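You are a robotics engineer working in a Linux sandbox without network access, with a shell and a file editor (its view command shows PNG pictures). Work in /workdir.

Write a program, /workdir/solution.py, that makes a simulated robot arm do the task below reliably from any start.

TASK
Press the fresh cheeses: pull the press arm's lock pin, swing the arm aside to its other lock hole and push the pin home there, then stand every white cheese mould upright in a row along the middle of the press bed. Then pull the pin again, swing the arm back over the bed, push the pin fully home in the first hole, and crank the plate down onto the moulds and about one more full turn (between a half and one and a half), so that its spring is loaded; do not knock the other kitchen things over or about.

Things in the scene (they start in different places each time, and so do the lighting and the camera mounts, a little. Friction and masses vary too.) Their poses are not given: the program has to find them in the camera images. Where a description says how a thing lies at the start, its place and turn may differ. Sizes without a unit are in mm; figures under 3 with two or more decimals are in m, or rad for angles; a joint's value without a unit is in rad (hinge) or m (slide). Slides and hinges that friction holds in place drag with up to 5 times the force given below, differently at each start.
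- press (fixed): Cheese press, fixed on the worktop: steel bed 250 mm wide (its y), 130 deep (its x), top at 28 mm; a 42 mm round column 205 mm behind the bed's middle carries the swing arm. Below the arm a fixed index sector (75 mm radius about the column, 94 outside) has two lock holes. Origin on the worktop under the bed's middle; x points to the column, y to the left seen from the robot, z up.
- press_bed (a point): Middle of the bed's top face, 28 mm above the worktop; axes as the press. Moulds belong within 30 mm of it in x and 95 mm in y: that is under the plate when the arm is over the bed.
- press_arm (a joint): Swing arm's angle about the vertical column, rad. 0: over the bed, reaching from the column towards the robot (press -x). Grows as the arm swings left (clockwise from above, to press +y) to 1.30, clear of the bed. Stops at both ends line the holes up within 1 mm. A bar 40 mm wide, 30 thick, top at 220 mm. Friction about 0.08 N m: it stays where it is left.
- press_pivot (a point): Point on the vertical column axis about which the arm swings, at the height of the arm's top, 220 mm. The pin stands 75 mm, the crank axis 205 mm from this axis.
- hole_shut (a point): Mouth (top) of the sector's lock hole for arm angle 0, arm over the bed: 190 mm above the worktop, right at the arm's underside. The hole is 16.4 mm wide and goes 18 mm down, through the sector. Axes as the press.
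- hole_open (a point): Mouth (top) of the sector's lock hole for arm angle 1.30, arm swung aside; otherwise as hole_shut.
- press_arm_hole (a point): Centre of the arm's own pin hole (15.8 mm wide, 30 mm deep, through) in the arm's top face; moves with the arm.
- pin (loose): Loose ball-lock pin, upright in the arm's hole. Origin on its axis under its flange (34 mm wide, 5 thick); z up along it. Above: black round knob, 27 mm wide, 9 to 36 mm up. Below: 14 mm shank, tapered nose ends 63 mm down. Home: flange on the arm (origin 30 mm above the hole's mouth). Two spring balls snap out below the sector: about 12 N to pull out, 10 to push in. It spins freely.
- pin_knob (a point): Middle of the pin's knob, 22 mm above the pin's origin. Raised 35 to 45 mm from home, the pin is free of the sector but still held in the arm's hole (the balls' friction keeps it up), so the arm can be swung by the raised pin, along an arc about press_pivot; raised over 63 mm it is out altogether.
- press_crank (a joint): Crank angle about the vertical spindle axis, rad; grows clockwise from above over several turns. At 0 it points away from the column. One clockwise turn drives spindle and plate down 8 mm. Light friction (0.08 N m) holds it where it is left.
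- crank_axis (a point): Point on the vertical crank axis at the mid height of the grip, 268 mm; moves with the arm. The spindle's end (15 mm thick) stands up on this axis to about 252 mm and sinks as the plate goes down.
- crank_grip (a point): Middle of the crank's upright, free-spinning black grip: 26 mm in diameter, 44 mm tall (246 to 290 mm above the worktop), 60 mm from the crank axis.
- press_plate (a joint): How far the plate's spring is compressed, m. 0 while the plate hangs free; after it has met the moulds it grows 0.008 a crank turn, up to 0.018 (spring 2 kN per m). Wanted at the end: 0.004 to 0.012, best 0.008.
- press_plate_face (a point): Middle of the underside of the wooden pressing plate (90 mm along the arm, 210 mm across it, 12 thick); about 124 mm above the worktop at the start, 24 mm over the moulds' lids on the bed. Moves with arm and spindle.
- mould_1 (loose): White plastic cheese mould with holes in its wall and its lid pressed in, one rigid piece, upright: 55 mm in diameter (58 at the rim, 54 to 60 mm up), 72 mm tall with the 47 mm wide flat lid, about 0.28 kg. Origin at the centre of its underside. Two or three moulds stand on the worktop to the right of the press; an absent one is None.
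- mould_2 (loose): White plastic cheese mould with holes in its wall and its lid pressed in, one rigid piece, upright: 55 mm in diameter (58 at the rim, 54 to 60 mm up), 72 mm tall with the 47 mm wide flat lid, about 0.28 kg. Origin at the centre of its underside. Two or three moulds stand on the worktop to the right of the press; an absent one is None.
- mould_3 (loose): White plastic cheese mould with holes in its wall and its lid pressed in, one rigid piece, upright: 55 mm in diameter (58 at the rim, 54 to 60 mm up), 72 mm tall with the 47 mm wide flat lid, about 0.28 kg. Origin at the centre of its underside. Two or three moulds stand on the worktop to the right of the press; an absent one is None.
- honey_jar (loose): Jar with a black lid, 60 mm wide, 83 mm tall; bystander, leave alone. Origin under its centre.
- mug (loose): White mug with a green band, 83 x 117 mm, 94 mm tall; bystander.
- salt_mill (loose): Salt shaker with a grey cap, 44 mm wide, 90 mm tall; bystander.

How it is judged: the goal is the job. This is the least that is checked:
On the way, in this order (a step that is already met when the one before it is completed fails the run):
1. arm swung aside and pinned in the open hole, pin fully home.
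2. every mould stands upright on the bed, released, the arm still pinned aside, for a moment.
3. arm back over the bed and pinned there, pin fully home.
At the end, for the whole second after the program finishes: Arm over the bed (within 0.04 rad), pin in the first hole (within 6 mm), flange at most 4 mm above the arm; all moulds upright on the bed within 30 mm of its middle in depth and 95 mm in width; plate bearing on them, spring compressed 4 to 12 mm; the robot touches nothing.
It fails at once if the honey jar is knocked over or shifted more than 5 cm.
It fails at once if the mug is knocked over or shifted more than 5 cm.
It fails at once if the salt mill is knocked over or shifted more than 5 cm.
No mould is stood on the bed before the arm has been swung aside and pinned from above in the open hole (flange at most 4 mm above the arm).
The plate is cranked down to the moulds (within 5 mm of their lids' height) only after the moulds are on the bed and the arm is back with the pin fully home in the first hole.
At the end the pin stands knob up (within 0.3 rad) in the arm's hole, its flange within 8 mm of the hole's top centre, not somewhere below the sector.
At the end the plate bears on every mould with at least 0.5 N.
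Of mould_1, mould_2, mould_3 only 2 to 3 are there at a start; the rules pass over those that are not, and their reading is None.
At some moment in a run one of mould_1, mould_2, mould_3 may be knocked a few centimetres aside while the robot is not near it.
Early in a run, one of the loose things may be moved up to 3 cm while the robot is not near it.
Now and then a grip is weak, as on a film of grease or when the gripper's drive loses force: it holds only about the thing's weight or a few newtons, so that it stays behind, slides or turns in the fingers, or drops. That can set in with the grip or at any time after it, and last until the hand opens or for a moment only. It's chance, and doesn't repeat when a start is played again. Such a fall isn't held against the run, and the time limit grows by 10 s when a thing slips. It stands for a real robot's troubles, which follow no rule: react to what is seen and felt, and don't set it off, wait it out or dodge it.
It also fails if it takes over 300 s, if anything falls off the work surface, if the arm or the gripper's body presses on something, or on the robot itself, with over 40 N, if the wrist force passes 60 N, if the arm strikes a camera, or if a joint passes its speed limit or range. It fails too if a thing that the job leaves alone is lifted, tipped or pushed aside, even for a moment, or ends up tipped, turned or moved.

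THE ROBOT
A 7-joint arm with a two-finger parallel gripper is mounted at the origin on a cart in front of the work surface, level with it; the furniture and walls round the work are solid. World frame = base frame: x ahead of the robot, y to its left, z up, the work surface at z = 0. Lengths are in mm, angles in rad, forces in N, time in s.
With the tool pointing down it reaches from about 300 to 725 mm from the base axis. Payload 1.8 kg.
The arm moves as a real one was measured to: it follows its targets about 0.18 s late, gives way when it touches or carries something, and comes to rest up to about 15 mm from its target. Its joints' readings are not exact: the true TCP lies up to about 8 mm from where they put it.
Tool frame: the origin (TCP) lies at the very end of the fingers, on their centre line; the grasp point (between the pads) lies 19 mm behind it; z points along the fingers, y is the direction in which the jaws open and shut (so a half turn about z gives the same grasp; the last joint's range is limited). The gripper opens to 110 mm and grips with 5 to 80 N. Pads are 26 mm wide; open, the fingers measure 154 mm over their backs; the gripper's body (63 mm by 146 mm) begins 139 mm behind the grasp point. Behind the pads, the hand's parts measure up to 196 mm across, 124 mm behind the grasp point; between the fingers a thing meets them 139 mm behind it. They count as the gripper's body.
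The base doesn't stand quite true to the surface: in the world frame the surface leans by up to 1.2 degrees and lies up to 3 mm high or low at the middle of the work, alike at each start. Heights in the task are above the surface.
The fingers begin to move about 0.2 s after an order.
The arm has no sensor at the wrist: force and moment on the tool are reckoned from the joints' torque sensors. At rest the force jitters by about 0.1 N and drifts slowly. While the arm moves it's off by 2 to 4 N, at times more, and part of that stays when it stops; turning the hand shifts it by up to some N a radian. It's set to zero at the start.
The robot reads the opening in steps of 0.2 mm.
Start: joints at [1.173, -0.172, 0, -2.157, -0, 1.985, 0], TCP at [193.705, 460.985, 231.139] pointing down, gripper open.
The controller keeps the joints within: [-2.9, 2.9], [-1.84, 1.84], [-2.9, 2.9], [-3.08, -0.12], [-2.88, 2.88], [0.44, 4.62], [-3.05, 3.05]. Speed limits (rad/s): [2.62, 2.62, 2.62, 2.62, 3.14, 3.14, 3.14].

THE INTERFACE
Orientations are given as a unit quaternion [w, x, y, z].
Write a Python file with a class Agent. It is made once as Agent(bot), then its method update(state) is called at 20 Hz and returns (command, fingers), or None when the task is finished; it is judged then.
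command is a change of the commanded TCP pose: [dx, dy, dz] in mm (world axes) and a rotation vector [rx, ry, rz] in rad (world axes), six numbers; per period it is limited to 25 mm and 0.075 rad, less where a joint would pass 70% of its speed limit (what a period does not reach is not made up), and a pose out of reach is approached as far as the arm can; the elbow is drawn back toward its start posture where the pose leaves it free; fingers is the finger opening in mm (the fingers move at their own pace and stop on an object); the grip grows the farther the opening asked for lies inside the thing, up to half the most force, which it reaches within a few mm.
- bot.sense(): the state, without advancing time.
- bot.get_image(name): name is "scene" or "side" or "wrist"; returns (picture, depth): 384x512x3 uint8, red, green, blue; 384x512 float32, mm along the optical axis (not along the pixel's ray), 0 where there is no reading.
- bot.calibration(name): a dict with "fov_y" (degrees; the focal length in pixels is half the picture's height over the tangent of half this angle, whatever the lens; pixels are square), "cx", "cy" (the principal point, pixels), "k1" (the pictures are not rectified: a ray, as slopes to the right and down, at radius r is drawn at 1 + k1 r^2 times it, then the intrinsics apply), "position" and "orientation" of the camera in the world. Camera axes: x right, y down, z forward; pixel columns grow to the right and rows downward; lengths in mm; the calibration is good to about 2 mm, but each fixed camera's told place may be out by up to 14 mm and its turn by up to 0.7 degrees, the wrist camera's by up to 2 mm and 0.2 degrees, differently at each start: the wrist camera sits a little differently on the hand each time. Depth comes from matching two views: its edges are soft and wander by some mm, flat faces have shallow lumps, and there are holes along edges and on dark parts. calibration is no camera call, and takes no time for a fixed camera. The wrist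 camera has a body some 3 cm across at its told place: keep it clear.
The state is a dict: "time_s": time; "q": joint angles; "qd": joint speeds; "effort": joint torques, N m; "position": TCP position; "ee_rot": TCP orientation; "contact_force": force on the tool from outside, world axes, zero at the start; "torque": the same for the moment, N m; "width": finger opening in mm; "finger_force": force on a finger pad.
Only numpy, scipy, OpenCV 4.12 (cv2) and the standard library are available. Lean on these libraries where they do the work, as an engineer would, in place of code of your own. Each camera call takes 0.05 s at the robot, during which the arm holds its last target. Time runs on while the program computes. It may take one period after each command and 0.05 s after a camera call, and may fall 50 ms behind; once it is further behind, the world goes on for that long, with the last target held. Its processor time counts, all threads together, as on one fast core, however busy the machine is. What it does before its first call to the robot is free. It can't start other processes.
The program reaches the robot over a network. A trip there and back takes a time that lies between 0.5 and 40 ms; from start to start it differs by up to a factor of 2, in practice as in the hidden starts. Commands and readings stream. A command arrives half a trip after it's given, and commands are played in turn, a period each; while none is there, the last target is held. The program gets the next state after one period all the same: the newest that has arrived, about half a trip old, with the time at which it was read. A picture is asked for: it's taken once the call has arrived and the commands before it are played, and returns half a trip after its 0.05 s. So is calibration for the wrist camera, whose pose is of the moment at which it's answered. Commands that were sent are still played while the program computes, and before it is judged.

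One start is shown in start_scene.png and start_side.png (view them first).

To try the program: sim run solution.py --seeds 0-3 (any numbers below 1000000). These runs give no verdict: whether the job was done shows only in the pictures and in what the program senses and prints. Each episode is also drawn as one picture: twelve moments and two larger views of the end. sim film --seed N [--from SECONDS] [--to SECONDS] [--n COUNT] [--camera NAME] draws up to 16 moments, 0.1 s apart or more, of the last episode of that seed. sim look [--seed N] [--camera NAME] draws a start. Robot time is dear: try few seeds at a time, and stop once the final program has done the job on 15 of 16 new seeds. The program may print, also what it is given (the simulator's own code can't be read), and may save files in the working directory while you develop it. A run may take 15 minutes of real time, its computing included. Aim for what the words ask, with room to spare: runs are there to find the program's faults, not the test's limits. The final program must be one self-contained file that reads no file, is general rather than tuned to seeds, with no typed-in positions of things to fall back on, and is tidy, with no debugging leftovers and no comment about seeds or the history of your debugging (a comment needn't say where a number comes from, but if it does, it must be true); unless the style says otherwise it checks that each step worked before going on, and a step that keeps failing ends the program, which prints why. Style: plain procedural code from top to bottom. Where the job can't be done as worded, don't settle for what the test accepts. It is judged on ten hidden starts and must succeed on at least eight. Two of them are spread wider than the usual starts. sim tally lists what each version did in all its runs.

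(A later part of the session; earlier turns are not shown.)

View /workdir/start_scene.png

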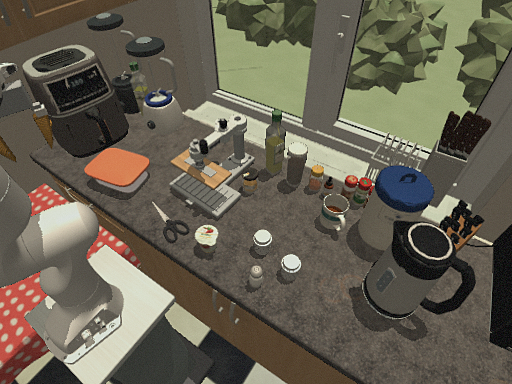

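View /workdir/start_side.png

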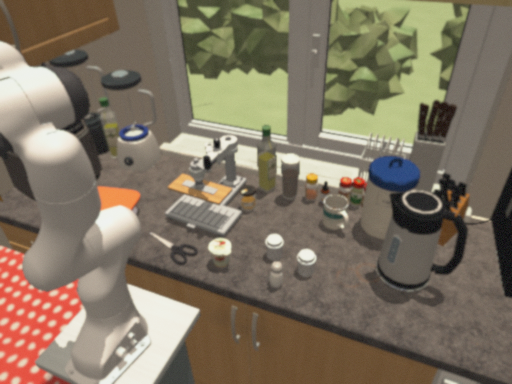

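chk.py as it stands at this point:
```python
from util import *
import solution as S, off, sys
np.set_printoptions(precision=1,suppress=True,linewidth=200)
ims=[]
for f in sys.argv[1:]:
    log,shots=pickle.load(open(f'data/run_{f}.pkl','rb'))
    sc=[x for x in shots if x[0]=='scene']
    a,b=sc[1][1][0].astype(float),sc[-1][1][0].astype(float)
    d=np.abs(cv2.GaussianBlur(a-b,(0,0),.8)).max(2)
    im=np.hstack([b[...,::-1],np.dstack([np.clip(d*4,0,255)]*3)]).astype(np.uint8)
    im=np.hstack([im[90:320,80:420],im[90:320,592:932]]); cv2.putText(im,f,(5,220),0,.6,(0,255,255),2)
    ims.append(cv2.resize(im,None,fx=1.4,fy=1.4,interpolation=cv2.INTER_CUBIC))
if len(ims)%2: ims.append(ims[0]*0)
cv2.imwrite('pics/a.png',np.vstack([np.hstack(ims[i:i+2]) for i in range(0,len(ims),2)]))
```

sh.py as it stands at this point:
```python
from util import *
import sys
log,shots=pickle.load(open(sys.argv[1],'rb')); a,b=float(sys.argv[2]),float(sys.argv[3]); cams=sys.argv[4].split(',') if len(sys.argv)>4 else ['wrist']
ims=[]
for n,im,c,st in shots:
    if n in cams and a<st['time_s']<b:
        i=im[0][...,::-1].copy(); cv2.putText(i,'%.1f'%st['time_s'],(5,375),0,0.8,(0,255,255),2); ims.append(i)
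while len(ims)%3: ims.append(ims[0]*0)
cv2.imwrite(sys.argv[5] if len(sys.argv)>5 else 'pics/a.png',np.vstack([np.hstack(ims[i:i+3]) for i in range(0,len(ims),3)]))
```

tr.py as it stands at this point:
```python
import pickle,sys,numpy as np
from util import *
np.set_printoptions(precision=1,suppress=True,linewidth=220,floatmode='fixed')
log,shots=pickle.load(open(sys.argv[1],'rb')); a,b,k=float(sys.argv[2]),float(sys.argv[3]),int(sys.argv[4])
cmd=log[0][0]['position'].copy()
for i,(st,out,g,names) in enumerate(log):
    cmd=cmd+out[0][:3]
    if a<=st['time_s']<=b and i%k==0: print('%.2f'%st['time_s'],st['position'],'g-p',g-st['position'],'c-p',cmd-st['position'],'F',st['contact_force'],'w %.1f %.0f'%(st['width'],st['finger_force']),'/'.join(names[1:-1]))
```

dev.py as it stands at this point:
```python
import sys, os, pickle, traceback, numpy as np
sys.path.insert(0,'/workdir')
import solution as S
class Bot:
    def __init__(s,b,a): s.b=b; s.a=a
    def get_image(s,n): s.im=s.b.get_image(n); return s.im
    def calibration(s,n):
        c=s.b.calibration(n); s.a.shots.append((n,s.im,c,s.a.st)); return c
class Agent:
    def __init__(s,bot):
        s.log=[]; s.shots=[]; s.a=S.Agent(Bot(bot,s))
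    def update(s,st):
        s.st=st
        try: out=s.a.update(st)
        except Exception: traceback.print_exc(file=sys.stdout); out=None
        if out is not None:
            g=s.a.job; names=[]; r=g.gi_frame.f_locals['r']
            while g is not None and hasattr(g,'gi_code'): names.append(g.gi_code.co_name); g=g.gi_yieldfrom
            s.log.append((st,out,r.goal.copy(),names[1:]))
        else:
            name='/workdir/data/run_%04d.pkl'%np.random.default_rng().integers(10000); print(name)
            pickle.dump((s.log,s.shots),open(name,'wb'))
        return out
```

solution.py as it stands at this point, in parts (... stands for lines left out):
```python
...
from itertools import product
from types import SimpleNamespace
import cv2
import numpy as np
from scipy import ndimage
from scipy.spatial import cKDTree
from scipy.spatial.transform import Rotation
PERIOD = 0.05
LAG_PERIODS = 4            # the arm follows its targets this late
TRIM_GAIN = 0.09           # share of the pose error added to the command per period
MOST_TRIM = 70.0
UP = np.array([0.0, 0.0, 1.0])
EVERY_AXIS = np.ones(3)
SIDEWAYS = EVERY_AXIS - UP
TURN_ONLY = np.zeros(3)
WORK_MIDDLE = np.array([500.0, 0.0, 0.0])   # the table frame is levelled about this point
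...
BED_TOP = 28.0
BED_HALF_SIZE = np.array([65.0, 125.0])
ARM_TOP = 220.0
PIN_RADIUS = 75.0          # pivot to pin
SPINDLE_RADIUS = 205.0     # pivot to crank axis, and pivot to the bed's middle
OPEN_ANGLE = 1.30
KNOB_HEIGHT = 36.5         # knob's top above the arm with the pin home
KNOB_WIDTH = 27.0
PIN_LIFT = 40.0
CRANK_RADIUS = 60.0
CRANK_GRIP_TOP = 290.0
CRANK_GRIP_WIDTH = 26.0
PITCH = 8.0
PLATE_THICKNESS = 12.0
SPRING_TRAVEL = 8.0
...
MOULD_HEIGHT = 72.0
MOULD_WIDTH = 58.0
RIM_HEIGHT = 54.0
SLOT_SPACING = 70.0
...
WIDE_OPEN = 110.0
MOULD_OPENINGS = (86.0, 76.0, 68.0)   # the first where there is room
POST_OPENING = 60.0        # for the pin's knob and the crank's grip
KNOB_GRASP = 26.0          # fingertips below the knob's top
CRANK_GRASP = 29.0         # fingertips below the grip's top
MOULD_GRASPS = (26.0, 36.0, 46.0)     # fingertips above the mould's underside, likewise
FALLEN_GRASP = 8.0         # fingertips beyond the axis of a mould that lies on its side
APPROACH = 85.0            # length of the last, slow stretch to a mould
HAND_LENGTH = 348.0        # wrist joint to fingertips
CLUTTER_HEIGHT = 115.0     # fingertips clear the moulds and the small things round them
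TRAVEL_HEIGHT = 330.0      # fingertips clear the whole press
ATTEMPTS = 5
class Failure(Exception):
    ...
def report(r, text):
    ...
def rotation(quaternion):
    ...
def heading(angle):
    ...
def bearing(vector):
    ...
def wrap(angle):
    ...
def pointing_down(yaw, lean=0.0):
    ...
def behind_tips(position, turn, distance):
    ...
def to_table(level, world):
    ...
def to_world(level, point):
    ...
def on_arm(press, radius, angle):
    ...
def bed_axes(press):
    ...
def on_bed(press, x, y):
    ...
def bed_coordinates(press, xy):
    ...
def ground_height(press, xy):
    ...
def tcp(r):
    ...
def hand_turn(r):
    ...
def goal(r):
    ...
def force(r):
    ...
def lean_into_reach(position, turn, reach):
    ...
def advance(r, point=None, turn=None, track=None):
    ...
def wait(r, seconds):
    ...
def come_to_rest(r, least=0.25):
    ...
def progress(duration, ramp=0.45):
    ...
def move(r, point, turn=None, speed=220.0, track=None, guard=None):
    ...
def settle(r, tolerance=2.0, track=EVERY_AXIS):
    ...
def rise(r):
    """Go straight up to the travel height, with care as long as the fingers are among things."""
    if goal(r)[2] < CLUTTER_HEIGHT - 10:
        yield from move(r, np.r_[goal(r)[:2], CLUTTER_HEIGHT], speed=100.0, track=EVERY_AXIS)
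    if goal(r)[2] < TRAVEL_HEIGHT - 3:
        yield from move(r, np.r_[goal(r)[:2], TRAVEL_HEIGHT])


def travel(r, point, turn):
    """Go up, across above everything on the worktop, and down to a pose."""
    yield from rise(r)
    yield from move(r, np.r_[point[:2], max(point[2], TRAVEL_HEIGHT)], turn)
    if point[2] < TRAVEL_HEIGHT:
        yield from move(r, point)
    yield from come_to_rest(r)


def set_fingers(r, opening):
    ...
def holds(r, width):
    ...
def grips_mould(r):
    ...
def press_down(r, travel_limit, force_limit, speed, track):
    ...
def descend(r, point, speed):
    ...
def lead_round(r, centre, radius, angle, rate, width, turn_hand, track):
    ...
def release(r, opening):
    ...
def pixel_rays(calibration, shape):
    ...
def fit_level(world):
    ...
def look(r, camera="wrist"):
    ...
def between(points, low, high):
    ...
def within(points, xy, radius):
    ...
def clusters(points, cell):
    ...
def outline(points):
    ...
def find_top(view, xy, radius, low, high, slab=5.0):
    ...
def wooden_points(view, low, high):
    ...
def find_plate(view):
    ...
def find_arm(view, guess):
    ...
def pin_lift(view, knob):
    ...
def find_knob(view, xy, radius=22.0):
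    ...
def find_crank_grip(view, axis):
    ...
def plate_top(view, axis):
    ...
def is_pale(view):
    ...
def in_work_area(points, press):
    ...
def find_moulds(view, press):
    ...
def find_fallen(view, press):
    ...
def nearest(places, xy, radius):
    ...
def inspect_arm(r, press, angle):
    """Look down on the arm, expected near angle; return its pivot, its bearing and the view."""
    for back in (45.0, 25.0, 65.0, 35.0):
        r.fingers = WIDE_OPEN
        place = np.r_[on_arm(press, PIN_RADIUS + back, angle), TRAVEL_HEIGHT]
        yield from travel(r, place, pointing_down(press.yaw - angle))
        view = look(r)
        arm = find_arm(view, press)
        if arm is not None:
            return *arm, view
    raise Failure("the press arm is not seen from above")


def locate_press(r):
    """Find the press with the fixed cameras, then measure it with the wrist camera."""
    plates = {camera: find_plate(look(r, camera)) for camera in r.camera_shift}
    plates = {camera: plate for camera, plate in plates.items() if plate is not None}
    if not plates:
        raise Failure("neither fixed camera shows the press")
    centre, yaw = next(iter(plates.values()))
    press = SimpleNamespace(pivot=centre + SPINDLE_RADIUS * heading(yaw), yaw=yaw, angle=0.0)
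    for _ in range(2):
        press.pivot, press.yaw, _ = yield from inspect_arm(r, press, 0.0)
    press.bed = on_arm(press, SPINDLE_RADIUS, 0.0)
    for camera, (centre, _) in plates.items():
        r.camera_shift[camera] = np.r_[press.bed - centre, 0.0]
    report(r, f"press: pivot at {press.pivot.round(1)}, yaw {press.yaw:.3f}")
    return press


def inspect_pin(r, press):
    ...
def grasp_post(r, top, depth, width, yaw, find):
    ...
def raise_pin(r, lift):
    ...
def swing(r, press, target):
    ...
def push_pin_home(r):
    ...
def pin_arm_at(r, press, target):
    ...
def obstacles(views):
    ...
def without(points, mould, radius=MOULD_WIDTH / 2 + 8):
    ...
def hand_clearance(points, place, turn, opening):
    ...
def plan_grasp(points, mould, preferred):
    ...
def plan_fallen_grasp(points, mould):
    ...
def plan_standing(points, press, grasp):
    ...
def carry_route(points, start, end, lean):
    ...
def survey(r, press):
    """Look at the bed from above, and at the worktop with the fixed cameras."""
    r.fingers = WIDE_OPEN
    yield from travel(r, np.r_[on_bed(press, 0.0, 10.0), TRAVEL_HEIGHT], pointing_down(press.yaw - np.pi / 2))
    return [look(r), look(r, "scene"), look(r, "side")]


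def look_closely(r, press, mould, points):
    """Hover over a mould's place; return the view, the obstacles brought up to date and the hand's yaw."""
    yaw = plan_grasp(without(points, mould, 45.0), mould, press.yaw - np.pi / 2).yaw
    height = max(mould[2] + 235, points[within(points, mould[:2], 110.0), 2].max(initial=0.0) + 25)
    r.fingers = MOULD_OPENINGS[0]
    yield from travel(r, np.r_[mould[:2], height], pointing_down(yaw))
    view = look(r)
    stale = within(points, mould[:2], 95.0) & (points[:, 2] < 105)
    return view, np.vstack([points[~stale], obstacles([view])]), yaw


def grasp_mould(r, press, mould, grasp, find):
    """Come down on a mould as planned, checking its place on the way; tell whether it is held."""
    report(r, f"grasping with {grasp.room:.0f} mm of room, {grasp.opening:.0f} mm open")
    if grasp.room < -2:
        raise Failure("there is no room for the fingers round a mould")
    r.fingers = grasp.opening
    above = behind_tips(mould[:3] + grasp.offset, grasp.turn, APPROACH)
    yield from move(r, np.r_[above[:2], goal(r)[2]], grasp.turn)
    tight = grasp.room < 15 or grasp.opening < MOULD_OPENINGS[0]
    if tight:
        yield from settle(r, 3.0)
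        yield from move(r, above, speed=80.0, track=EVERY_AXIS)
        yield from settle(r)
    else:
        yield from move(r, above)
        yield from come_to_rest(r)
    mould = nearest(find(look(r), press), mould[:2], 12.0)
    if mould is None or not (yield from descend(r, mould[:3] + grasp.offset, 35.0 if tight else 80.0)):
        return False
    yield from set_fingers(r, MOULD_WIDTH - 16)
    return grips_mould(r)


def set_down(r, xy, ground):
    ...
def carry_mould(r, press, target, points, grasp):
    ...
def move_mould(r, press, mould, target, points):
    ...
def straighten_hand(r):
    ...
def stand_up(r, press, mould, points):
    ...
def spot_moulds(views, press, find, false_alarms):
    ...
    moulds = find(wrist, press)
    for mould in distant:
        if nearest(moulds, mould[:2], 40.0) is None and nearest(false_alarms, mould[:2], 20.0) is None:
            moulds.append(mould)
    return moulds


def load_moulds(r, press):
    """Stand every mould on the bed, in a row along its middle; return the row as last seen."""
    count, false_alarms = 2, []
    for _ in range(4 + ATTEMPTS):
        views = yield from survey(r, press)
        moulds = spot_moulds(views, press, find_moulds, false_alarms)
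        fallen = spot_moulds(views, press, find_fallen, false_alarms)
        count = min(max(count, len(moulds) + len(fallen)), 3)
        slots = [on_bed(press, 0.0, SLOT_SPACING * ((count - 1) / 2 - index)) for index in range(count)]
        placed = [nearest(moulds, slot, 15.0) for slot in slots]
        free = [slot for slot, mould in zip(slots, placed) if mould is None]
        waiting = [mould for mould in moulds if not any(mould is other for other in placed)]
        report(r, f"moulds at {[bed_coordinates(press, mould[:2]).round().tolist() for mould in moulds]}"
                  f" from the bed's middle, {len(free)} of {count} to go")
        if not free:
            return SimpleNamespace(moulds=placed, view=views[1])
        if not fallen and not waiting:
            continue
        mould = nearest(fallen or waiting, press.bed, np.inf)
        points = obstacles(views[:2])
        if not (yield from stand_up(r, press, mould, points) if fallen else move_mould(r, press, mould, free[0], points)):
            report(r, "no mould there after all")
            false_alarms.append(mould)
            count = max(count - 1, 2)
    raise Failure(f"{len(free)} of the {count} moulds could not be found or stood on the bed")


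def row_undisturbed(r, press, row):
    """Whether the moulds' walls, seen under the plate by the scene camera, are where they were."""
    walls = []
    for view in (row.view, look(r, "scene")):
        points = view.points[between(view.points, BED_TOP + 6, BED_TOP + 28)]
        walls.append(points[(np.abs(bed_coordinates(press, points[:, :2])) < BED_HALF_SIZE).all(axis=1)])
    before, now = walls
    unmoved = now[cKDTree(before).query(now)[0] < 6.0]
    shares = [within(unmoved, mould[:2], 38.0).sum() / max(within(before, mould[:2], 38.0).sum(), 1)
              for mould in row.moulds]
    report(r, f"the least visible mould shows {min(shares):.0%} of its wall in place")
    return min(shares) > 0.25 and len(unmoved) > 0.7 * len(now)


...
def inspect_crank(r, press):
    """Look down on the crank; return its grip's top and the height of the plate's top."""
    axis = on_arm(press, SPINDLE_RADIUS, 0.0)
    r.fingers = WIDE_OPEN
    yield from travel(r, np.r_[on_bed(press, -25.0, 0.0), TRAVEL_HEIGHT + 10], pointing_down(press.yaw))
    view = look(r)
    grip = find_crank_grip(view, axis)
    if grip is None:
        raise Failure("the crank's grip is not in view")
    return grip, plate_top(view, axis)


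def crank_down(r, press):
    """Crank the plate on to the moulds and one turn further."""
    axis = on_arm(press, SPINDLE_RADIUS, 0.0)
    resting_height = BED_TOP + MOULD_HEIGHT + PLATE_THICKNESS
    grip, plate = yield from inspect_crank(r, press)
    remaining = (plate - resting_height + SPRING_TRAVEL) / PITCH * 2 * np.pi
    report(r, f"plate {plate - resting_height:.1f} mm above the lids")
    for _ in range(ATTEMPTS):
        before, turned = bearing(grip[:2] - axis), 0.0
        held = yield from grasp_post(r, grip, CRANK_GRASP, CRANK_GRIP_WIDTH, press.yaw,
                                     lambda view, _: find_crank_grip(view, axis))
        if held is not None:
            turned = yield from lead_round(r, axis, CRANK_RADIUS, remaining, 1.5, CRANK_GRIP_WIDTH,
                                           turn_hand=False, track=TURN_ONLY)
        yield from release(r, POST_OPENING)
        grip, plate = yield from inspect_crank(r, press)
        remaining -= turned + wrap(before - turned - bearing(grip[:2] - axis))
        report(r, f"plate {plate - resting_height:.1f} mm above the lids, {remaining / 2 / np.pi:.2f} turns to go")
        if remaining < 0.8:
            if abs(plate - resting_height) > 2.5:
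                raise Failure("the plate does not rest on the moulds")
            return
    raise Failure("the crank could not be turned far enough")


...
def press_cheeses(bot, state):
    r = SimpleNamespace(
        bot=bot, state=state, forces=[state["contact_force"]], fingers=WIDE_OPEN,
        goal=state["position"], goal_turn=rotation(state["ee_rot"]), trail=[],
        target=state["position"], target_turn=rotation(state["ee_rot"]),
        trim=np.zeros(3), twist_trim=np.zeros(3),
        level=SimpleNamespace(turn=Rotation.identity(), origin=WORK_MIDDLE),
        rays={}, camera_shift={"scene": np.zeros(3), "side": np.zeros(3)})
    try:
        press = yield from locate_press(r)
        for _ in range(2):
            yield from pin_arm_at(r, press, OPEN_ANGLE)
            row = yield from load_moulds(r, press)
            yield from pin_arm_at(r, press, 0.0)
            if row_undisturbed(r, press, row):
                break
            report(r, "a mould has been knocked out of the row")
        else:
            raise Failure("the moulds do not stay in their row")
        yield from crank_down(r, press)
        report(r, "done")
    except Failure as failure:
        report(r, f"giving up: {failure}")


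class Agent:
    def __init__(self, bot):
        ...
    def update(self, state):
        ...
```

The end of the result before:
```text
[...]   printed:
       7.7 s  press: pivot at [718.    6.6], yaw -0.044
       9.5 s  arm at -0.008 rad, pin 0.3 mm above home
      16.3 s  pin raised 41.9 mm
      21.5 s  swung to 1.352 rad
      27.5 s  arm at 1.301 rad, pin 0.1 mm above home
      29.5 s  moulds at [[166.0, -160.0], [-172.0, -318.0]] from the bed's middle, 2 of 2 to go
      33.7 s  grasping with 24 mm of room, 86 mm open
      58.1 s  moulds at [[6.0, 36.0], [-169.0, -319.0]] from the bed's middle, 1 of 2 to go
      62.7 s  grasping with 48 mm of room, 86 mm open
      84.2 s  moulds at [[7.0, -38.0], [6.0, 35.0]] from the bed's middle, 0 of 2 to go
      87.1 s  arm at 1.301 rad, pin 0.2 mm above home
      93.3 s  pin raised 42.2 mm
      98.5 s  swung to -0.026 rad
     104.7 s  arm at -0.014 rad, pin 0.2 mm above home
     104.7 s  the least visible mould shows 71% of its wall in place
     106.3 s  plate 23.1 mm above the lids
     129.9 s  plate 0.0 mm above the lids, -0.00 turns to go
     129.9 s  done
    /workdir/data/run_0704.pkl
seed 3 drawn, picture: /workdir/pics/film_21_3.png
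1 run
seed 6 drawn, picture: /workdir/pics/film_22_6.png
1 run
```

```bash
cd /workdir; python3 chk.py 4520 1039 2279 0704; python3 sh.py data/run_0704.pkl 29 59 wrist pics/b.png; python3 tr.py data/run_0704.pkl 34 56 10
cat > k7.py <<'E'
import pickle,sys,numpy as np
from collections import Counter
for f in sys.argv[1:]:
    log,_=pickle.load(open(f'data/run_{f}.pkl','rb'))
    q=np.array([l[0]['q'] for l in log]); print(f,q.min(0).round(2),q.max(0).round(2))
    c=np.array([l[1][0] for l in log]); print('  max step',np.linalg.norm(c[:,:3],axis=1).max().round(1),np.linalg.norm(c[:,3:],axis=1).max().round(3), log[np.linalg.norm(c[:,:3],axis=1).argmax()][3],log[np.linalg.norm(c[:,3:],axis=1).argmax()][3])
    d={}
    for l in log:
        k='/'.join(l[3][1:3]); d[k]=max(d.get(k,0),np.linalg.norm(l[0]['contact_force']))
    print('  ',{k:round(float(v)) for k,v in d.items() if v>12})
E
python3 k7.py 4520 1039 2279 0704 0545
```

View /workdir/pics/a.png

View /workdir/pics/b.png

```text
34.47 [ 674.6 -157.7  308.8] g-p [-29.6   4.3  -0.1] c-p [-29.6   4.3  -0.1] F [-3.4 -0.3 -1.8] w 86.0 0 move_mould/grasp_mould/move
34.97 [ 645.6 -160.7  309.7] g-p [ -3.5   6.0 -15.4] c-p [ -3.5   6.0 -15.4] F [-5.5 -3.9 -1.1] w 86.0 0 move_mould/grasp_mould/move
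35.47 [ 641.8 -155.4  242.9] g-p [  3.3  -1.2 -52.8] c-p [  3.3  -1.2 -52.8] F [-4.6 -3.1  0.5] w 86.0 0 move_mould/grasp_mould/move
35.97 [ 643.4 -155.5  133.7] g-p [  3.8  -2.4 -18.8] c-p [  3.8  -2.4 -18.8] F [-4.5 -2.1 -1.1] w 86.0 0 move_mould/grasp_mould/move
36.47 [ 644.9 -157.2  110.2] g-p [ 2.3 -0.7  4.5] c-p [ 2.3 -0.7  4.5] F [-5.1 -3.1 -0.8] w 86.0 0 move_mould/grasp_mould/come_to_rest
36.97 [ 645.3 -156.8  110.4] g-p [ 1.9 -1.2  4.3] c-p [ 1.9 -1.2  4.3] F [-4.1 -3.1 -1.5] w 86.0 0 move_mould/grasp_mould/come_to_rest
37.53 [ 645.6 -156.5  110.6] g-p [ 2.5 -1.1  1.4] c-p [ 3.1 -1.7  2.9] F [-4.6 -3.6 -2.1] w 86.0 0 move_mould/grasp_mould/descend/move
38.03 [ 651.8 -154.2  100.8] g-p [  8.1   0.8 -23.7] c-p [ 10.3  -0.5 -24.7] F [-2.0 -4.2  0.8] w 86.0 0 move_mould/grasp_mould/descend/move
38.53 [ 657.8 -148.9   52.1] g-p [ 14.3  -0.3 -11.2] c-p [ 22.4  -3.1 -13.9] F [-6.4 -0.9 -0.7] w 86.0 0 move_mould/grasp_mould/descend/move
39.03 [ 673.0 -148.2   32.2] g-p [ 0.8 -0.5  3.7] c-p [14.1 -4.3  3.2] F [-6.9 -1.3  0.0] w 86.0 0 move_mould/grasp_mould/descend/settle
39.53 [ 677.1 -149.0   35.3] g-p [-3.3  0.4  0.6] c-p [ 7.9 -3.1  1.4] F [-6.7 -2.8 -0.9] w 86.0 0 move_mould/grasp_mould/descend/settle
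40.03 [ 677.3 -148.6   35.5] g-p [-3.4 -0.1  0.4] c-p [ 3.5 -3.5  1.8] F [-6.8 -3.6 -0.9] w 86.0 0 move_mould/grasp_mould/descend/settle
40.53 [ 677.1 -149.3   35.5] g-p [-3.3  0.7  0.3] c-p [-0.4 -2.5  2.2] F [-7.1 -2.9 -0.5] w 86.0 0 move_mould/grasp_mould/descend/settle
41.03 [ 676.7 -149.7   35.4] g-p [-2.9  1.1  0.5] c-p [-2.8 -1.1  2.7] F [-6.0 -2.5 -1.8] w 86.0 0 move_mould/grasp_mould/descend/settle
41.53 [ 675.8 -149.4   34.8] g-p [-2.0  0.8  1.1] c-p [-3.5 -0.8  3.7] F [-5.5 -3.5 -1.4] w 86.0 0 move_mould/grasp_mould/set_fingers/wait
42.03 [ 675.6 -149.2   34.9] g-p [-1.9  0.6  6.0] c-p [-4.1 -0.7  9.1] F [-4.6 -2.4 -2.5] w 52.4 40 move_mould/carry_mould/move
42.53 [ 674.1 -145.0   62.8] g-p [-2.2 -2.4 42.0] c-p [-5.3 -4.5 53.3] F [-2.4 -3.8 -6.3] w 52.4 40 move_mould/carry_mould/move
43.03 [ 666.6 -145.5  147.0] g-p [ 3.4 -0.8 26.7] c-p [ 1.0 -5.0 41.5] F [-3.9 -2.2 -4.0] w 52.4 40 move_mould/carry_mould/move
43.53 [ 666.6 -146.1  213.6] g-p [ 1.6  1.0 28.9] c-p [ 2.6 -3.4 44.2] F [-4.0 -3.8 -4.0] w 52.4 40 move_mould/carry_mould/move
44.03 [ 667.1 -144.7  269.1] g-p [-0.9  1.7 -5.9] c-p [ 1.1 -2.5  8.5] F [-3.1 -4.5 -3.7] w 52.4 40 move_mould/carry_mould/move
44.53 [ 658.1 -124.4  264.2] g-p [-28.3  27.0  -2.8] c-p [-30.5  25.3   7.0] F [-3.2 -3.9 -1.5] w 52.4 40 move_mould/carry_mould/move
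45.03 [607.7 -65.3 262.4] g-p [-17.0  16.6  -2.9] c-p [-26.6  16.8   5.5] F [-2.0 -2.5 -1.4] w 52.4 40 move_mould/carry_mould/move
45.53 [578.3 -41.0 258.5] g-p [3.7 3.2 0.6] c-p [-1.9  1.0  8.4] F [-3.8 -2.9 -2.1] w 52.4 40 move_mould/carry_mould/move
46.03 [565.4 -27.7 253.3] g-p [-9.7 22.8  4.6] c-p [-12.5  24.5  14.4] F [-3.4 -2.5 -0.7] w 52.4 40 move_mould/carry_mould/move
46.53 [532.4  12.7 257.0] g-p [-3.3 15.7 -0.5] c-p [-1.4 22.8 13.7] F [-4.3 -5.3 -5.2] w 52.4 40 move_mould/carry_mould/move
47.03 [510.3  47.9 258.6] g-p [-2.2  6.7 -3.1] c-p [ 5.3 14.2  7.7] F [-2.0 -4.6 -5.2] w 52.4 40 move_mould/carry_mould/move
47.53 [509.7  56.9 255.2] g-p [-1.9 -1.9  0.3] c-p [ 6.0  5.6 10.7] F [-1.6 -4.1 -2.6] w 52.4 40 move_mould/carry_mould/set_down/come_to_rest
48.10 [509.9  57.9 255.3] g-p [ -1.7  -2.3 -14.7] c-p [ 4.6  3.2 -5.2] F [-2.1 -5.1 -1.7] w 52.4 40 move_mould/carry_mould/set_down/move
48.60 [510.5  56.1 227.3] g-p [ -1.5   0.7 -16.4] c-p [  3.2   5.1 -13.2] F [-3.2 -2.4 -2.2] w 52.4 40 move_mould/carry_mould/set_down/move
49.10 [509.5  58.5 193.9] g-p [  0.5  -0.4 -12.8] c-p [  4.5   3.8 -11.0] F [-2.9 -3.3 -3.5] w 52.4 40 move_mould/carry_mould/set_down/move
49.60 [510.0  59.4 163.7] g-p [  0.9  -0.1 -12.4] c-p [  5.3   3.3 -11.2] F [-2.0 -5.3 -3.7] w 52.4 40 move_mould/carry_mould/set_down/move
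50.10 [511.3  60.5 133.8] g-p [  0.4   0.0 -12.1] c-p [  5.1   3.0 -11.2] F [-2.3 -2.9 -2.0] w 52.4 40 move_mould/carry_mould/set_down/move
50.60 [512.3  61.7 104.1] g-p [  0.3   0.0 -12.2] c-p [  4.9   2.6 -11.5] F [-1.1 -4.8 -3.1] w 52.4 40 move_mould/carry_mould/set_down/move
51.10 [513.2  62.9  74.5] g-p [ 0.1 -0.2 -6.1] c-p [ 4.7  2.0 -5.7] F [-2.5 -3.0 -2.5] w 52.4 40 move_mould/carry_mould/set_down/move
51.60 [513.7  62.7  64.6] g-p [-0.4  0.1  3.5] c-p [4.2 2.1 4.0] F [-2.9 -2.8 -3.0] w 52.4 40 move_mould/carry_mould/set_down/settle/come_to_rest
52.10 [513.8  62.8  64.7] g-p [-0.5 -0.0  3.4] c-p [4.0 2.0 3.9] F [-3.3 -2.5 -3.2] w 52.4 40 move_mould/carry_mould/set_down/settle/come_to_rest
52.60 [513.9  62.9  64.8] g-p [-0.6 -0.2  0.8] c-p [3.9 1.8 1.3] F [-2.9 -3.2 -3.3] w 52.4 40 move_mould/carry_mould/set_down/press_down
53.10 [513.8  62.9  58.0] g-p [-0.0 -0.3 -5.0] c-p [ 3.9  1.5 -4.4] F [-5.8 -4.6  4.9] w 52.4 40 move_mould/carry_mould/set_down/press_down
53.60 [515.0  63.5  58.0] g-p [-1.2 -1.0 -8.1] c-p [ 1.9  0.2 -7.6] F [-3.2 -4.1  5.7] w 52.4 40 move_mould/carry_mould/set_down/move
54.10 [515.1  63.5  58.0] g-p [-1.4 -1.0 -6.0] c-p [ 1.3 -0.2 -5.5] F [-1.8 -3.1  1.2] w 59.3 0 move_mould/set_fingers/wait
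54.60 [515.1  64.7  55.2] g-p [-1.4 -2.1 -1.7] c-p [ 0.9 -1.9 -2.1] F [-3.3 -3.4 -0.3] w 86.0 0 survey/travel/rise/move
55.10 [516.9  64.0  62.5] g-p [-4.4 -0.9 32.3] c-p [-4.0 -2.2 34.8] F [-2.3 -3.4 -1.1] w 110.0 0 survey/travel/rise/move
55.60 [513.4  65.5 118.9] g-p [-1.6 -2.2 -0.1] c-p [-3.5 -4.8  9.2] F [-2.2 -5.6 -0.8] w 110.0 0 survey/travel/rise/move
4520 [-0.66 -0.33 -0.37 -2.34 -0.06  1.58 -0.  ] [ 1.17  0.58  0.19 -1.03  0.04  2.47  1.82]
  max step 11.0 0.056 ['pin_arm_at', 'inspect_pin', 'inspect_arm', 'travel', 'rise', 'move', 'advance'] ['pin_arm_at', 'swing', 'lead_round', 'advance']
   {'swing/lead_round': 12, 'push_pin_home/advance': 12, 'push_pin_home/press_down': 29, 'push_pin_home/wait': 29, 'release/move': 29, 'move_mould/carry_mould': 12}
1039 [-0.7  -0.42 -0.36 -2.46 -0.09  1.55 -0.  ] [ 1.17  0.47  0.26 -1.08  0.05  2.57  1.88]
  max step 11.0 0.053 ['locate_press', 'inspect_arm', 'travel', 'move', 'advance'] ['pin_arm_at', 'swing', 'lead_round', 'advance']
   {'push_pin_home/advance': 12, 'push_pin_home/press_down': 28, 'push_pin_home/wait': 31, 'release/move': 31}
2279 [-0.51 -0.43 -0.37 -2.45 -0.07  1.59 -0.1 ] [ 1.17  0.42  0.18 -1.17  0.02  2.51  2.  ]
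  max step 10.9 0.052 ['locate_press', 'inspect_arm', 'travel', 'rise', 'move', 'advance'] ['pin_arm_at', 'swing', 'lead_round', 'advance']
   {'push_pin_home/press_down': 25, 'push_pin_home/wait': 28, 'release/move': 27}
0704 [-0.71 -0.45 -0.36 -2.64 -0.11  1.55 -0.02] [ 1.17  0.5   0.26 -1.06  0.53  2.83  2.7 ]
  max step 10.9 0.05 ['load_moulds', 'move_mould', 'look_closely', 'travel', 'move', 'advance'] ['load_moulds', 'move_mould', 'carry_mould', 'move', 'advance']
   {'swing/lead_round': 14, 'push_pin_home/advance': 15, 'push_pin_home/press_down': 29, 'push_pin_home/wait': 32, 'release/move': 32}
0545 [-1.49 -0.27 -0.4  -2.39 -0.06  1.38 -2.3 ] [ 1.17  0.59  0.5  -1.    0.82  2.5   1.87]
  max step 11.0 0.045 ['ld', 'load_moulds', 'stand_up', 'move', 'advance'] ['ld', 'load_moulds', 'stand_up', 'move', 'advance']
   {'swing/lead_round': 13, 'push_pin_home/advance': 13, 'push_pin_home/press_down': 30, 'push_pin_home/wait': 32, 'release/move': 32}
```

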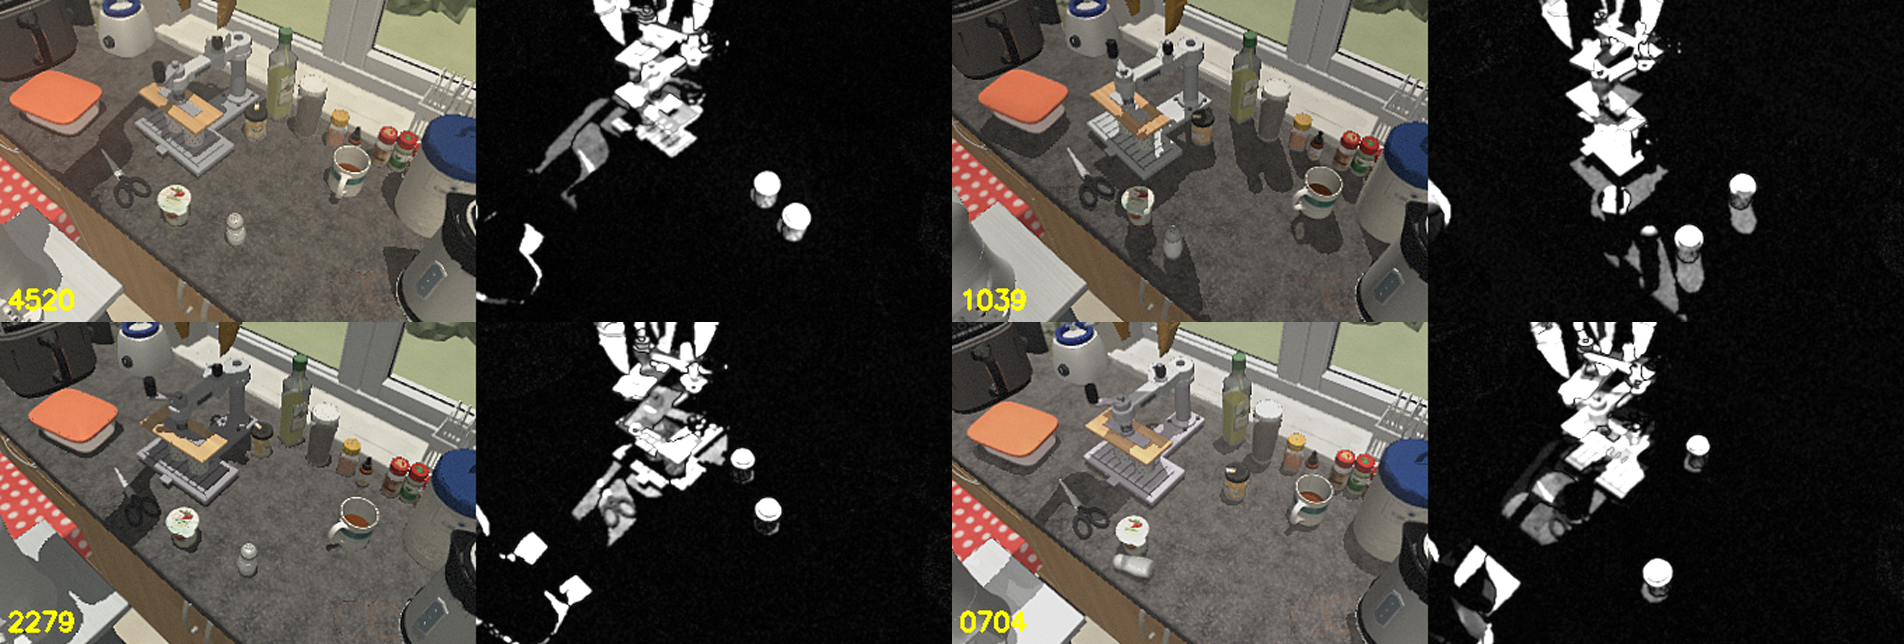

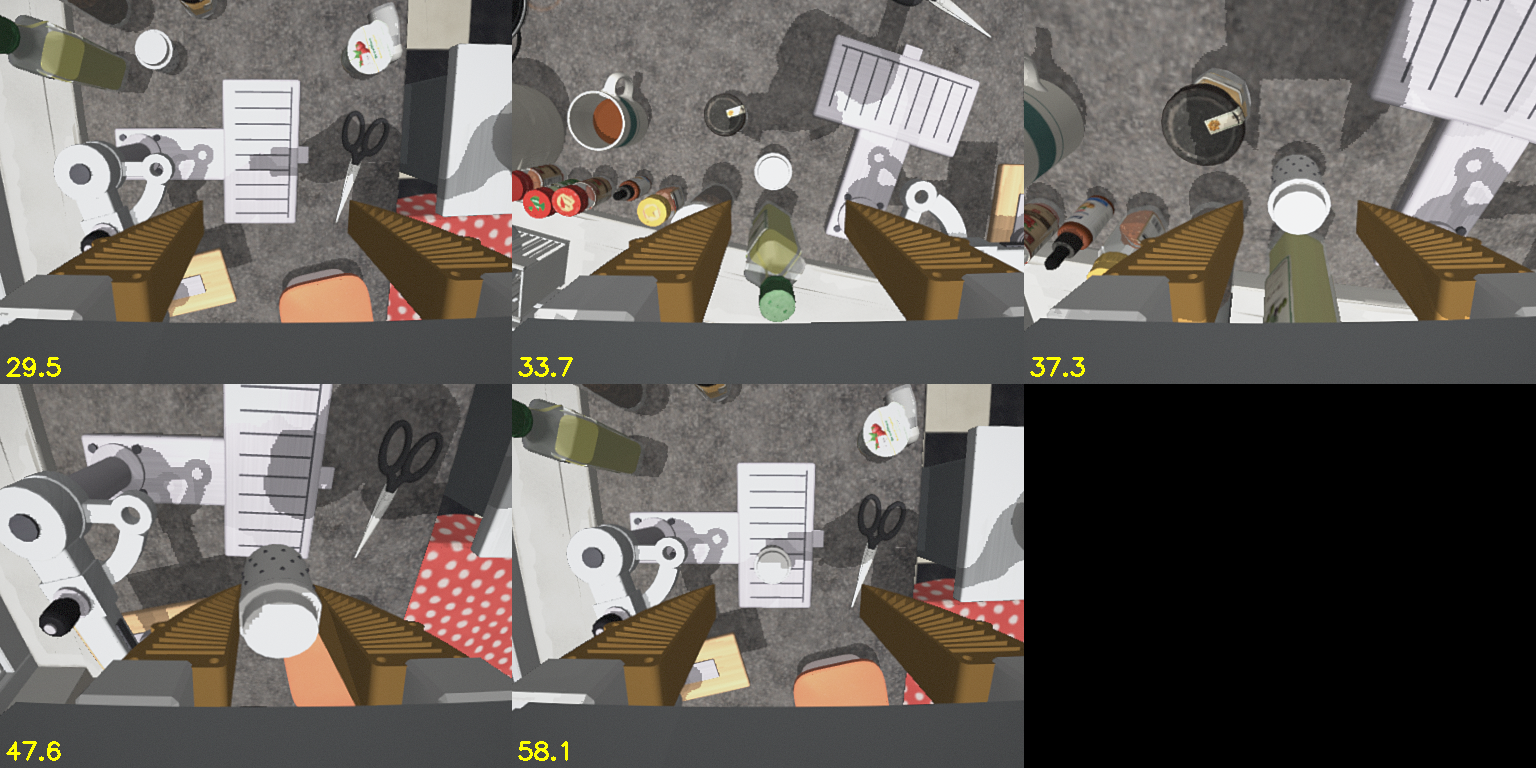

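```bash
cd /workdir; python3 - <<'E'
s=open('solution.py').read()
def rep(a,b):
    global s
    assert s.count(a)==1,(s.count(a),a)
    s=s.replace(a,b)
def block(a,b,new):
    global s
    i=s.index(a); j=s.index(b,i); s=s[:i]+new+s[j:]
rep('''def travel(r, point, turn):
    """Go up, across above everything on the worktop, and down to a pose."""
    yield from rise(r)
''','''def travel(r, point, turn, opening=WIDE_OPEN):
    """Go up, across above everything on the worktop, and down to a pose."""
    yield from rise(r)
    r.fingers = opening
''')
rep('''        r.fingers = WIDE_OPEN
        place =''','''        place =''')
rep('''    r.fingers = WIDE_OPEN
    yield from travel(r, np.r_[on_bed(press, 0.0''','''    yield from travel(r, np.r_[on_bed(press, 0.0''')
rep('''    r.fingers = WIDE_OPEN
    yield from travel(r, np.r_[on_bed(press, -25''','''    yield from travel(r, np.r_[on_bed(press, -25''')
rep('''    r.fingers = MOULD_OPENINGS[0]
    yield from travel(r, np.r_[mould[:2], height], pointing_down(yaw))''','''    yield from travel(r, np.r_[mould[:2], height], pointing_down(yaw), MOULD_OPENINGS[0])''')
rep("tight = grasp.room < 15 or grasp.opening < MOULD_OPENINGS[0]","tight = grasp.room < 15 or grasp.opening < MOULD_OPENINGS[0] or grasp.turn.apply(UP)[2] > -0.98")
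block('''        for _ in range(2):
            yield from pin_arm_at(r, press, OPEN''','''        yield from crank_down''','''        yield from pin_arm_at(r, press, OPEN_ANGLE)
        row = yield from load_moulds(r, press)
        yield from pin_arm_at(r, press, 0.0)
        if not row_undisturbed(r, press, row):
            report(r, "a mould seems to have been knocked out of the row")
            yield from pin_arm_at(r, press, OPEN_ANGLE)
            yield from load_moulds(r, press, len(row.moulds))
            yield from pin_arm_at(r, press, 0.0)
''')
rep('''def load_moulds(r, press):
    """Stand every mould on the bed, in a row along its middle; return the row as last seen."""
    count, false_alarms = 2, []
''','''def load_moulds(r, press, count=2):
    """Stand every mould, at least count, in a row along the bed's middle; return the row as last seen."""
    false_alarms = []
''')
rep('''    report(r, f"the least visible mould shows {min(shares):.0%} of its wall in place")
''','')
open('solution.py','w').write(s)
E
cat > weak.py <<'E'
import sys
sys.path.insert(0,'/workdir')
import dev
class Agent(dev.Agent):
    n={}; on=None
    def update(s,st):
        out=super().update(st)
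        if out is None: return None
        names=s.log[-1][3]
        for key,need,at,w in (('swing','swing',35,25.3),('carry','carry_mould',40,55.),('drop','carry_mould',230,70.),('crank','lead_round',100,25.),('crank2','lead_round',230,40.)):
            if need in names and (not key.startswith('crank') or 'crank_down' in names):
                s.n[key]=s.n.get(key,0)+1
                if s.n[key]==at: s.on=w; print('   inject',key,round(st['time_s'],1))
        if s.on is not None:
            if out[1]>58: s.on=None
            else: return out[0],s.on
        return out
E
cat > scan.py <<'E'
import sys
sys.path.insert(0,'/workdir')
import numpy as np, solution as S
class Agent:
    def __init__(s,b): s.b=b
    def update(s,st):
        r=S.SimpleNamespace(bot=s.b,state=st,rays={},camera_shift={'scene':0,'side':0})
        v=S.look(r,'scene'); a=S.find_plate(v); b=S.find_plate(S.look(r,'side'))
        c,y=a; p=S.SimpleNamespace(pivot=c+205*S.heading(y),yaw=y,bed=c)
        print('R',c.round(),round(y,2),b is not None,'reach',np.linalg.norm(S.on_arm(p,75,1.3)).round(),[m[:2].round().tolist() for m in S.find_moulds(v,p)],S.find_fallen(v,p))
E
sim run weak.py --seeds 12 & sim run scan.py --seeds 20-49 | grep -E "^seed.*ran|R |Err" | paste - - | sed 's/ran (.*)//'; wait
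```

```text
seed 20: 	    R [500.  26.] -0.01 True reach 692.0 [[457.0, -197.0], [501.0, -506.0], [497.0, -409.0]] []
seed 21: 	    R [517.  50.] -0.14 True reach 716.0 [[465.0, -379.0], [524.0, -146.0], [540.0, -324.0]] []
seed 22: 	    R [486.  21.] 0.05 True reach 675.0 [[383.0, -359.0], [484.0, -281.0], [615.0, -304.0]] []
seed 23: 	    R [509.  55.] -0.09 True reach 708.0 [[360.0, -398.0], [536.0, -252.0], [613.0, -200.0]] []
seed 24: 	    R [493.  45.] 0.03 True reach 687.0 [[401.0, -487.0], [507.0, -221.0], [637.0, -144.0]] []
seed 25: 	    R [490. -13.] -0.06 True reach 681.0 [[355.0, -391.0], [500.0, -314.0], [598.0, -354.0]] []
seed 26: 	    R [496.  32.] 0.08 True reach 685.0 [[481.0, -271.0], [526.0, -340.0], [611.0, -214.0]] []
seed 27: 	    R [515.  35.] -0.01 True reach 709.0 [[397.0, -303.0], [487.0, -365.0]] []
seed 28: 	    R [511.  90.] -0.13 True reach 718.0 [[480.0, -362.0], [517.0, -153.0]] []
seed 29: 	    R [507.  28.] -0.07 True reach 702.0 [[398.0, -326.0], [591.0, -218.0]] []
seed 30: 	    R [506.  32.] 0.03 True reach 697.0 [[385.0, -287.0], [466.0, -213.0]] []
seed 31: 	    R [510.   1.] 0.01 True reach 698.0 [[418.0, -531.0], [474.0, -291.0]] []
seed 32: 	    R [486.  44.] -0.03 True reach 682.0 [[417.0, -151.0], [591.0, -318.0]] []
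seed 33: 	    R [503.  37.] -0.09 True reach 699.0 [[398.0, -340.0], [484.0, -414.0], [589.0, -253.0]] []
seed 34: 	    R [483.  74.] 0.08 True reach 680.0 [[324.0, -328.0], [400.0, -203.0], [647.0, -256.0]] []
seed 35: 	    R [501.  19.] 0.13 True reach 685.0 [[480.0, -282.0], [549.0, -347.0]] []
seed 36: 	    R [496.  40.] -0.03 True reach 691.0 [[332.0, -258.0], [521.0, -293.0]] []
seed 37: 	    R [525.  56.] 0.05 True reach 719.0 [[356.0, -332.0], [542.0, -309.0], [624.0, -177.0]] []
seed 38: 	    R [500.   8.] 0.04 True reach 688.0 [[372.0, -453.0], [611.0, -376.0]] []
seed 39: 	    R [523.  44.] -0.07 True reach 720.0 [[500.0, -484.0], [548.0, -325.0]] []
seed 40: 	    R [518.  66.] -0.14 True reach 720.0 [[346.0, -237.0], [439.0, -457.0], [506.0, -314.0]] []
seed 41: 	    R [523.  64.] 0.09 True reach 717.0 [[521.0, -320.0], [618.0, -163.0]] []
seed 42: 	    R [522.  33.] 0.04 True reach 712.0 [[367.0, -408.0], [404.0, -301.0], [486.0, -332.0]] []
seed 43: 	    R [511.  10.] 0.08 True reach 697.0 [[371.0, -417.0], [381.0, -279.0], [448.0, -231.0]] []
seed 44: 	    R [494.  13.] 0.2 True reach 672.0 [[366.0, -261.0], [526.0, -185.0], [530.0, -412.0]] []
seed 45: 	    R [489.  54.] 0.14 True reach 678.0 [[528.0, -169.0], [591.0, -269.0]] []
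seed 46: 	    R [522.  -1.] 0.02 True reach 709.0 [[533.0, -325.0], [540.0, -221.0]] []
seed 47: 	    R [513.  64.] -0.11 True reach 714.0 [[301.0, -334.0], [457.0, -321.0], [551.0, -340.0]] []
seed 48: 	    R [491.  36.] 0.19 True reach 674.0 [[327.0, -314.0], [489.0, -472.0]] []
seed 49: 	    R [496.  65.] 0.06 True reach 692.0 [[438.0, -267.0], [528.0, -276.0]] []
seed 12: stopped at 275.07 s: the program stopped with an error, or used up its computing time (275.07 s, 2.87 s of it while the program computed)
  peaks (forces smoothed over 0.04 s; joint_speed as a share of its limit): {'wrist_N': 28.18, 'joint_speed': 0.5}
  printed:
    Traceback (most recent call last):
      File "/workdir/weak.py", line 7, in update
        out=super().update(st)
      File "/workdir/dev.py", line 22, in update
        pickle.dump((s.log,s.shots),open(name,'wb'))
        ~~~~~~~~~~~^^^^^^^^^^^^^^^^^^^^^^^^^^^^^^^^^
    OSError: [Errno 27] File too large
       7.4 s  press: pivot at [709.7  47.8], yaw -0.101
       9.2 s  arm at -0.002 rad, pin 0.4 mm above home
      16.3 s  pin raised 42.0 mm
       inject swing 18.1
      20.4 s  swung to 1.420 rad
      23.4 s  arm at 1.308 rad, pin 39.3 mm above home
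      27.7 s  pin raised 38.4 mm
      29.9 s  swung to 1.348 rad
      35.8 s  arm at 1.302 rad, pin 0.5 mm above home
      37.8 s  moulds at [[-64.0, -428.0], [-17.0, -338.0], [207.0, -282.0]] from the bed's middle, 3 of 3 to go
      42.3 s  grasping with 46 mm of room, 86 mm open
       inject carry 51.3
      51.6 s  the grip on the mould is weak
      52.4 s  the mould slipped out
      57.9 s  moulds at [[-2.0, -176.0], [-64.0, -427.0], [206.0, -283.0]] from the bed's middle, 3 of 3 to go
      61.7 s  grasping with 38 mm of room, 86 mm open
      79.5 s  moulds at [[7.0, 67.0], [-65.0, -426.0], [208.0, -282.0]] from the bed's middle, 2 of 3 to go
      84.1 s  grasping with 25 mm of room, 86 mm open
       inject drop 97.8
      98.0 s  the grip on the mould is weak
      98.4 s  the mould slipped out
     103.6 s  moulds at [[7.0, 67.0], [-66.0, -428.0]] from the bed's middle, 2 of 3 to go
     108.4 s  a mould has fallen over
     111.6 s  grasping with 31 mm of room, 86 mm open
     125.6 s  moulds at [[7.0, 67.0], [-66.0, -426.0]] from the bed's middle, 2 of 3 to go
     129.9 s  a mould has fallen over
     133.9 s  grasping with 34 mm of room, 86 mm open
     172.5 s  moulds at [[7.0, 66.0], [-64.0, -427.0], [60.0, -235.0]] from the bed's middle, 2 of 3 to go
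     176.6 s  grasping with 84 mm of room, 86 mm open
     195.1 s  moulds at [[6.0, -4.0], [6.0, 66.0], [-65.0, -426.0]] from the bed's middle, 1 of 3 to go
     200.0 s  grasping with 26 mm of room, 86 mm open
     221.7 s  moulds at [[7.0, -74.0], [7.0, -4.0], [9.0, 66.0]] from the bed's middle, 0 of 3 to go
     224.6 s  arm at 1.307 rad, pin 0.5 mm above home
     230.7 s  pin raised 41.9 mm
     235.9 s  swung to -0.047 rad
     242.2 s  arm at -0.009 rad, pin 0.4 mm above home
     243.7 s  plate 22.7 mm above the lids
       inject crank 252.9
       inject crank2 259.4
     259.7 s  the hand lost its hold, or the thing stuck
     262.9 s  plate 7.4 mm above the lids, 0.92 turns to go
     275.0 s  plate 0.7 mm above the lids, -0.01 turns to go
     275.0 s  done
    /workdir/data/run_0502.pkl
seed 12 drawn, picture: /workdir/pics/film_26_12.png
1 run
```

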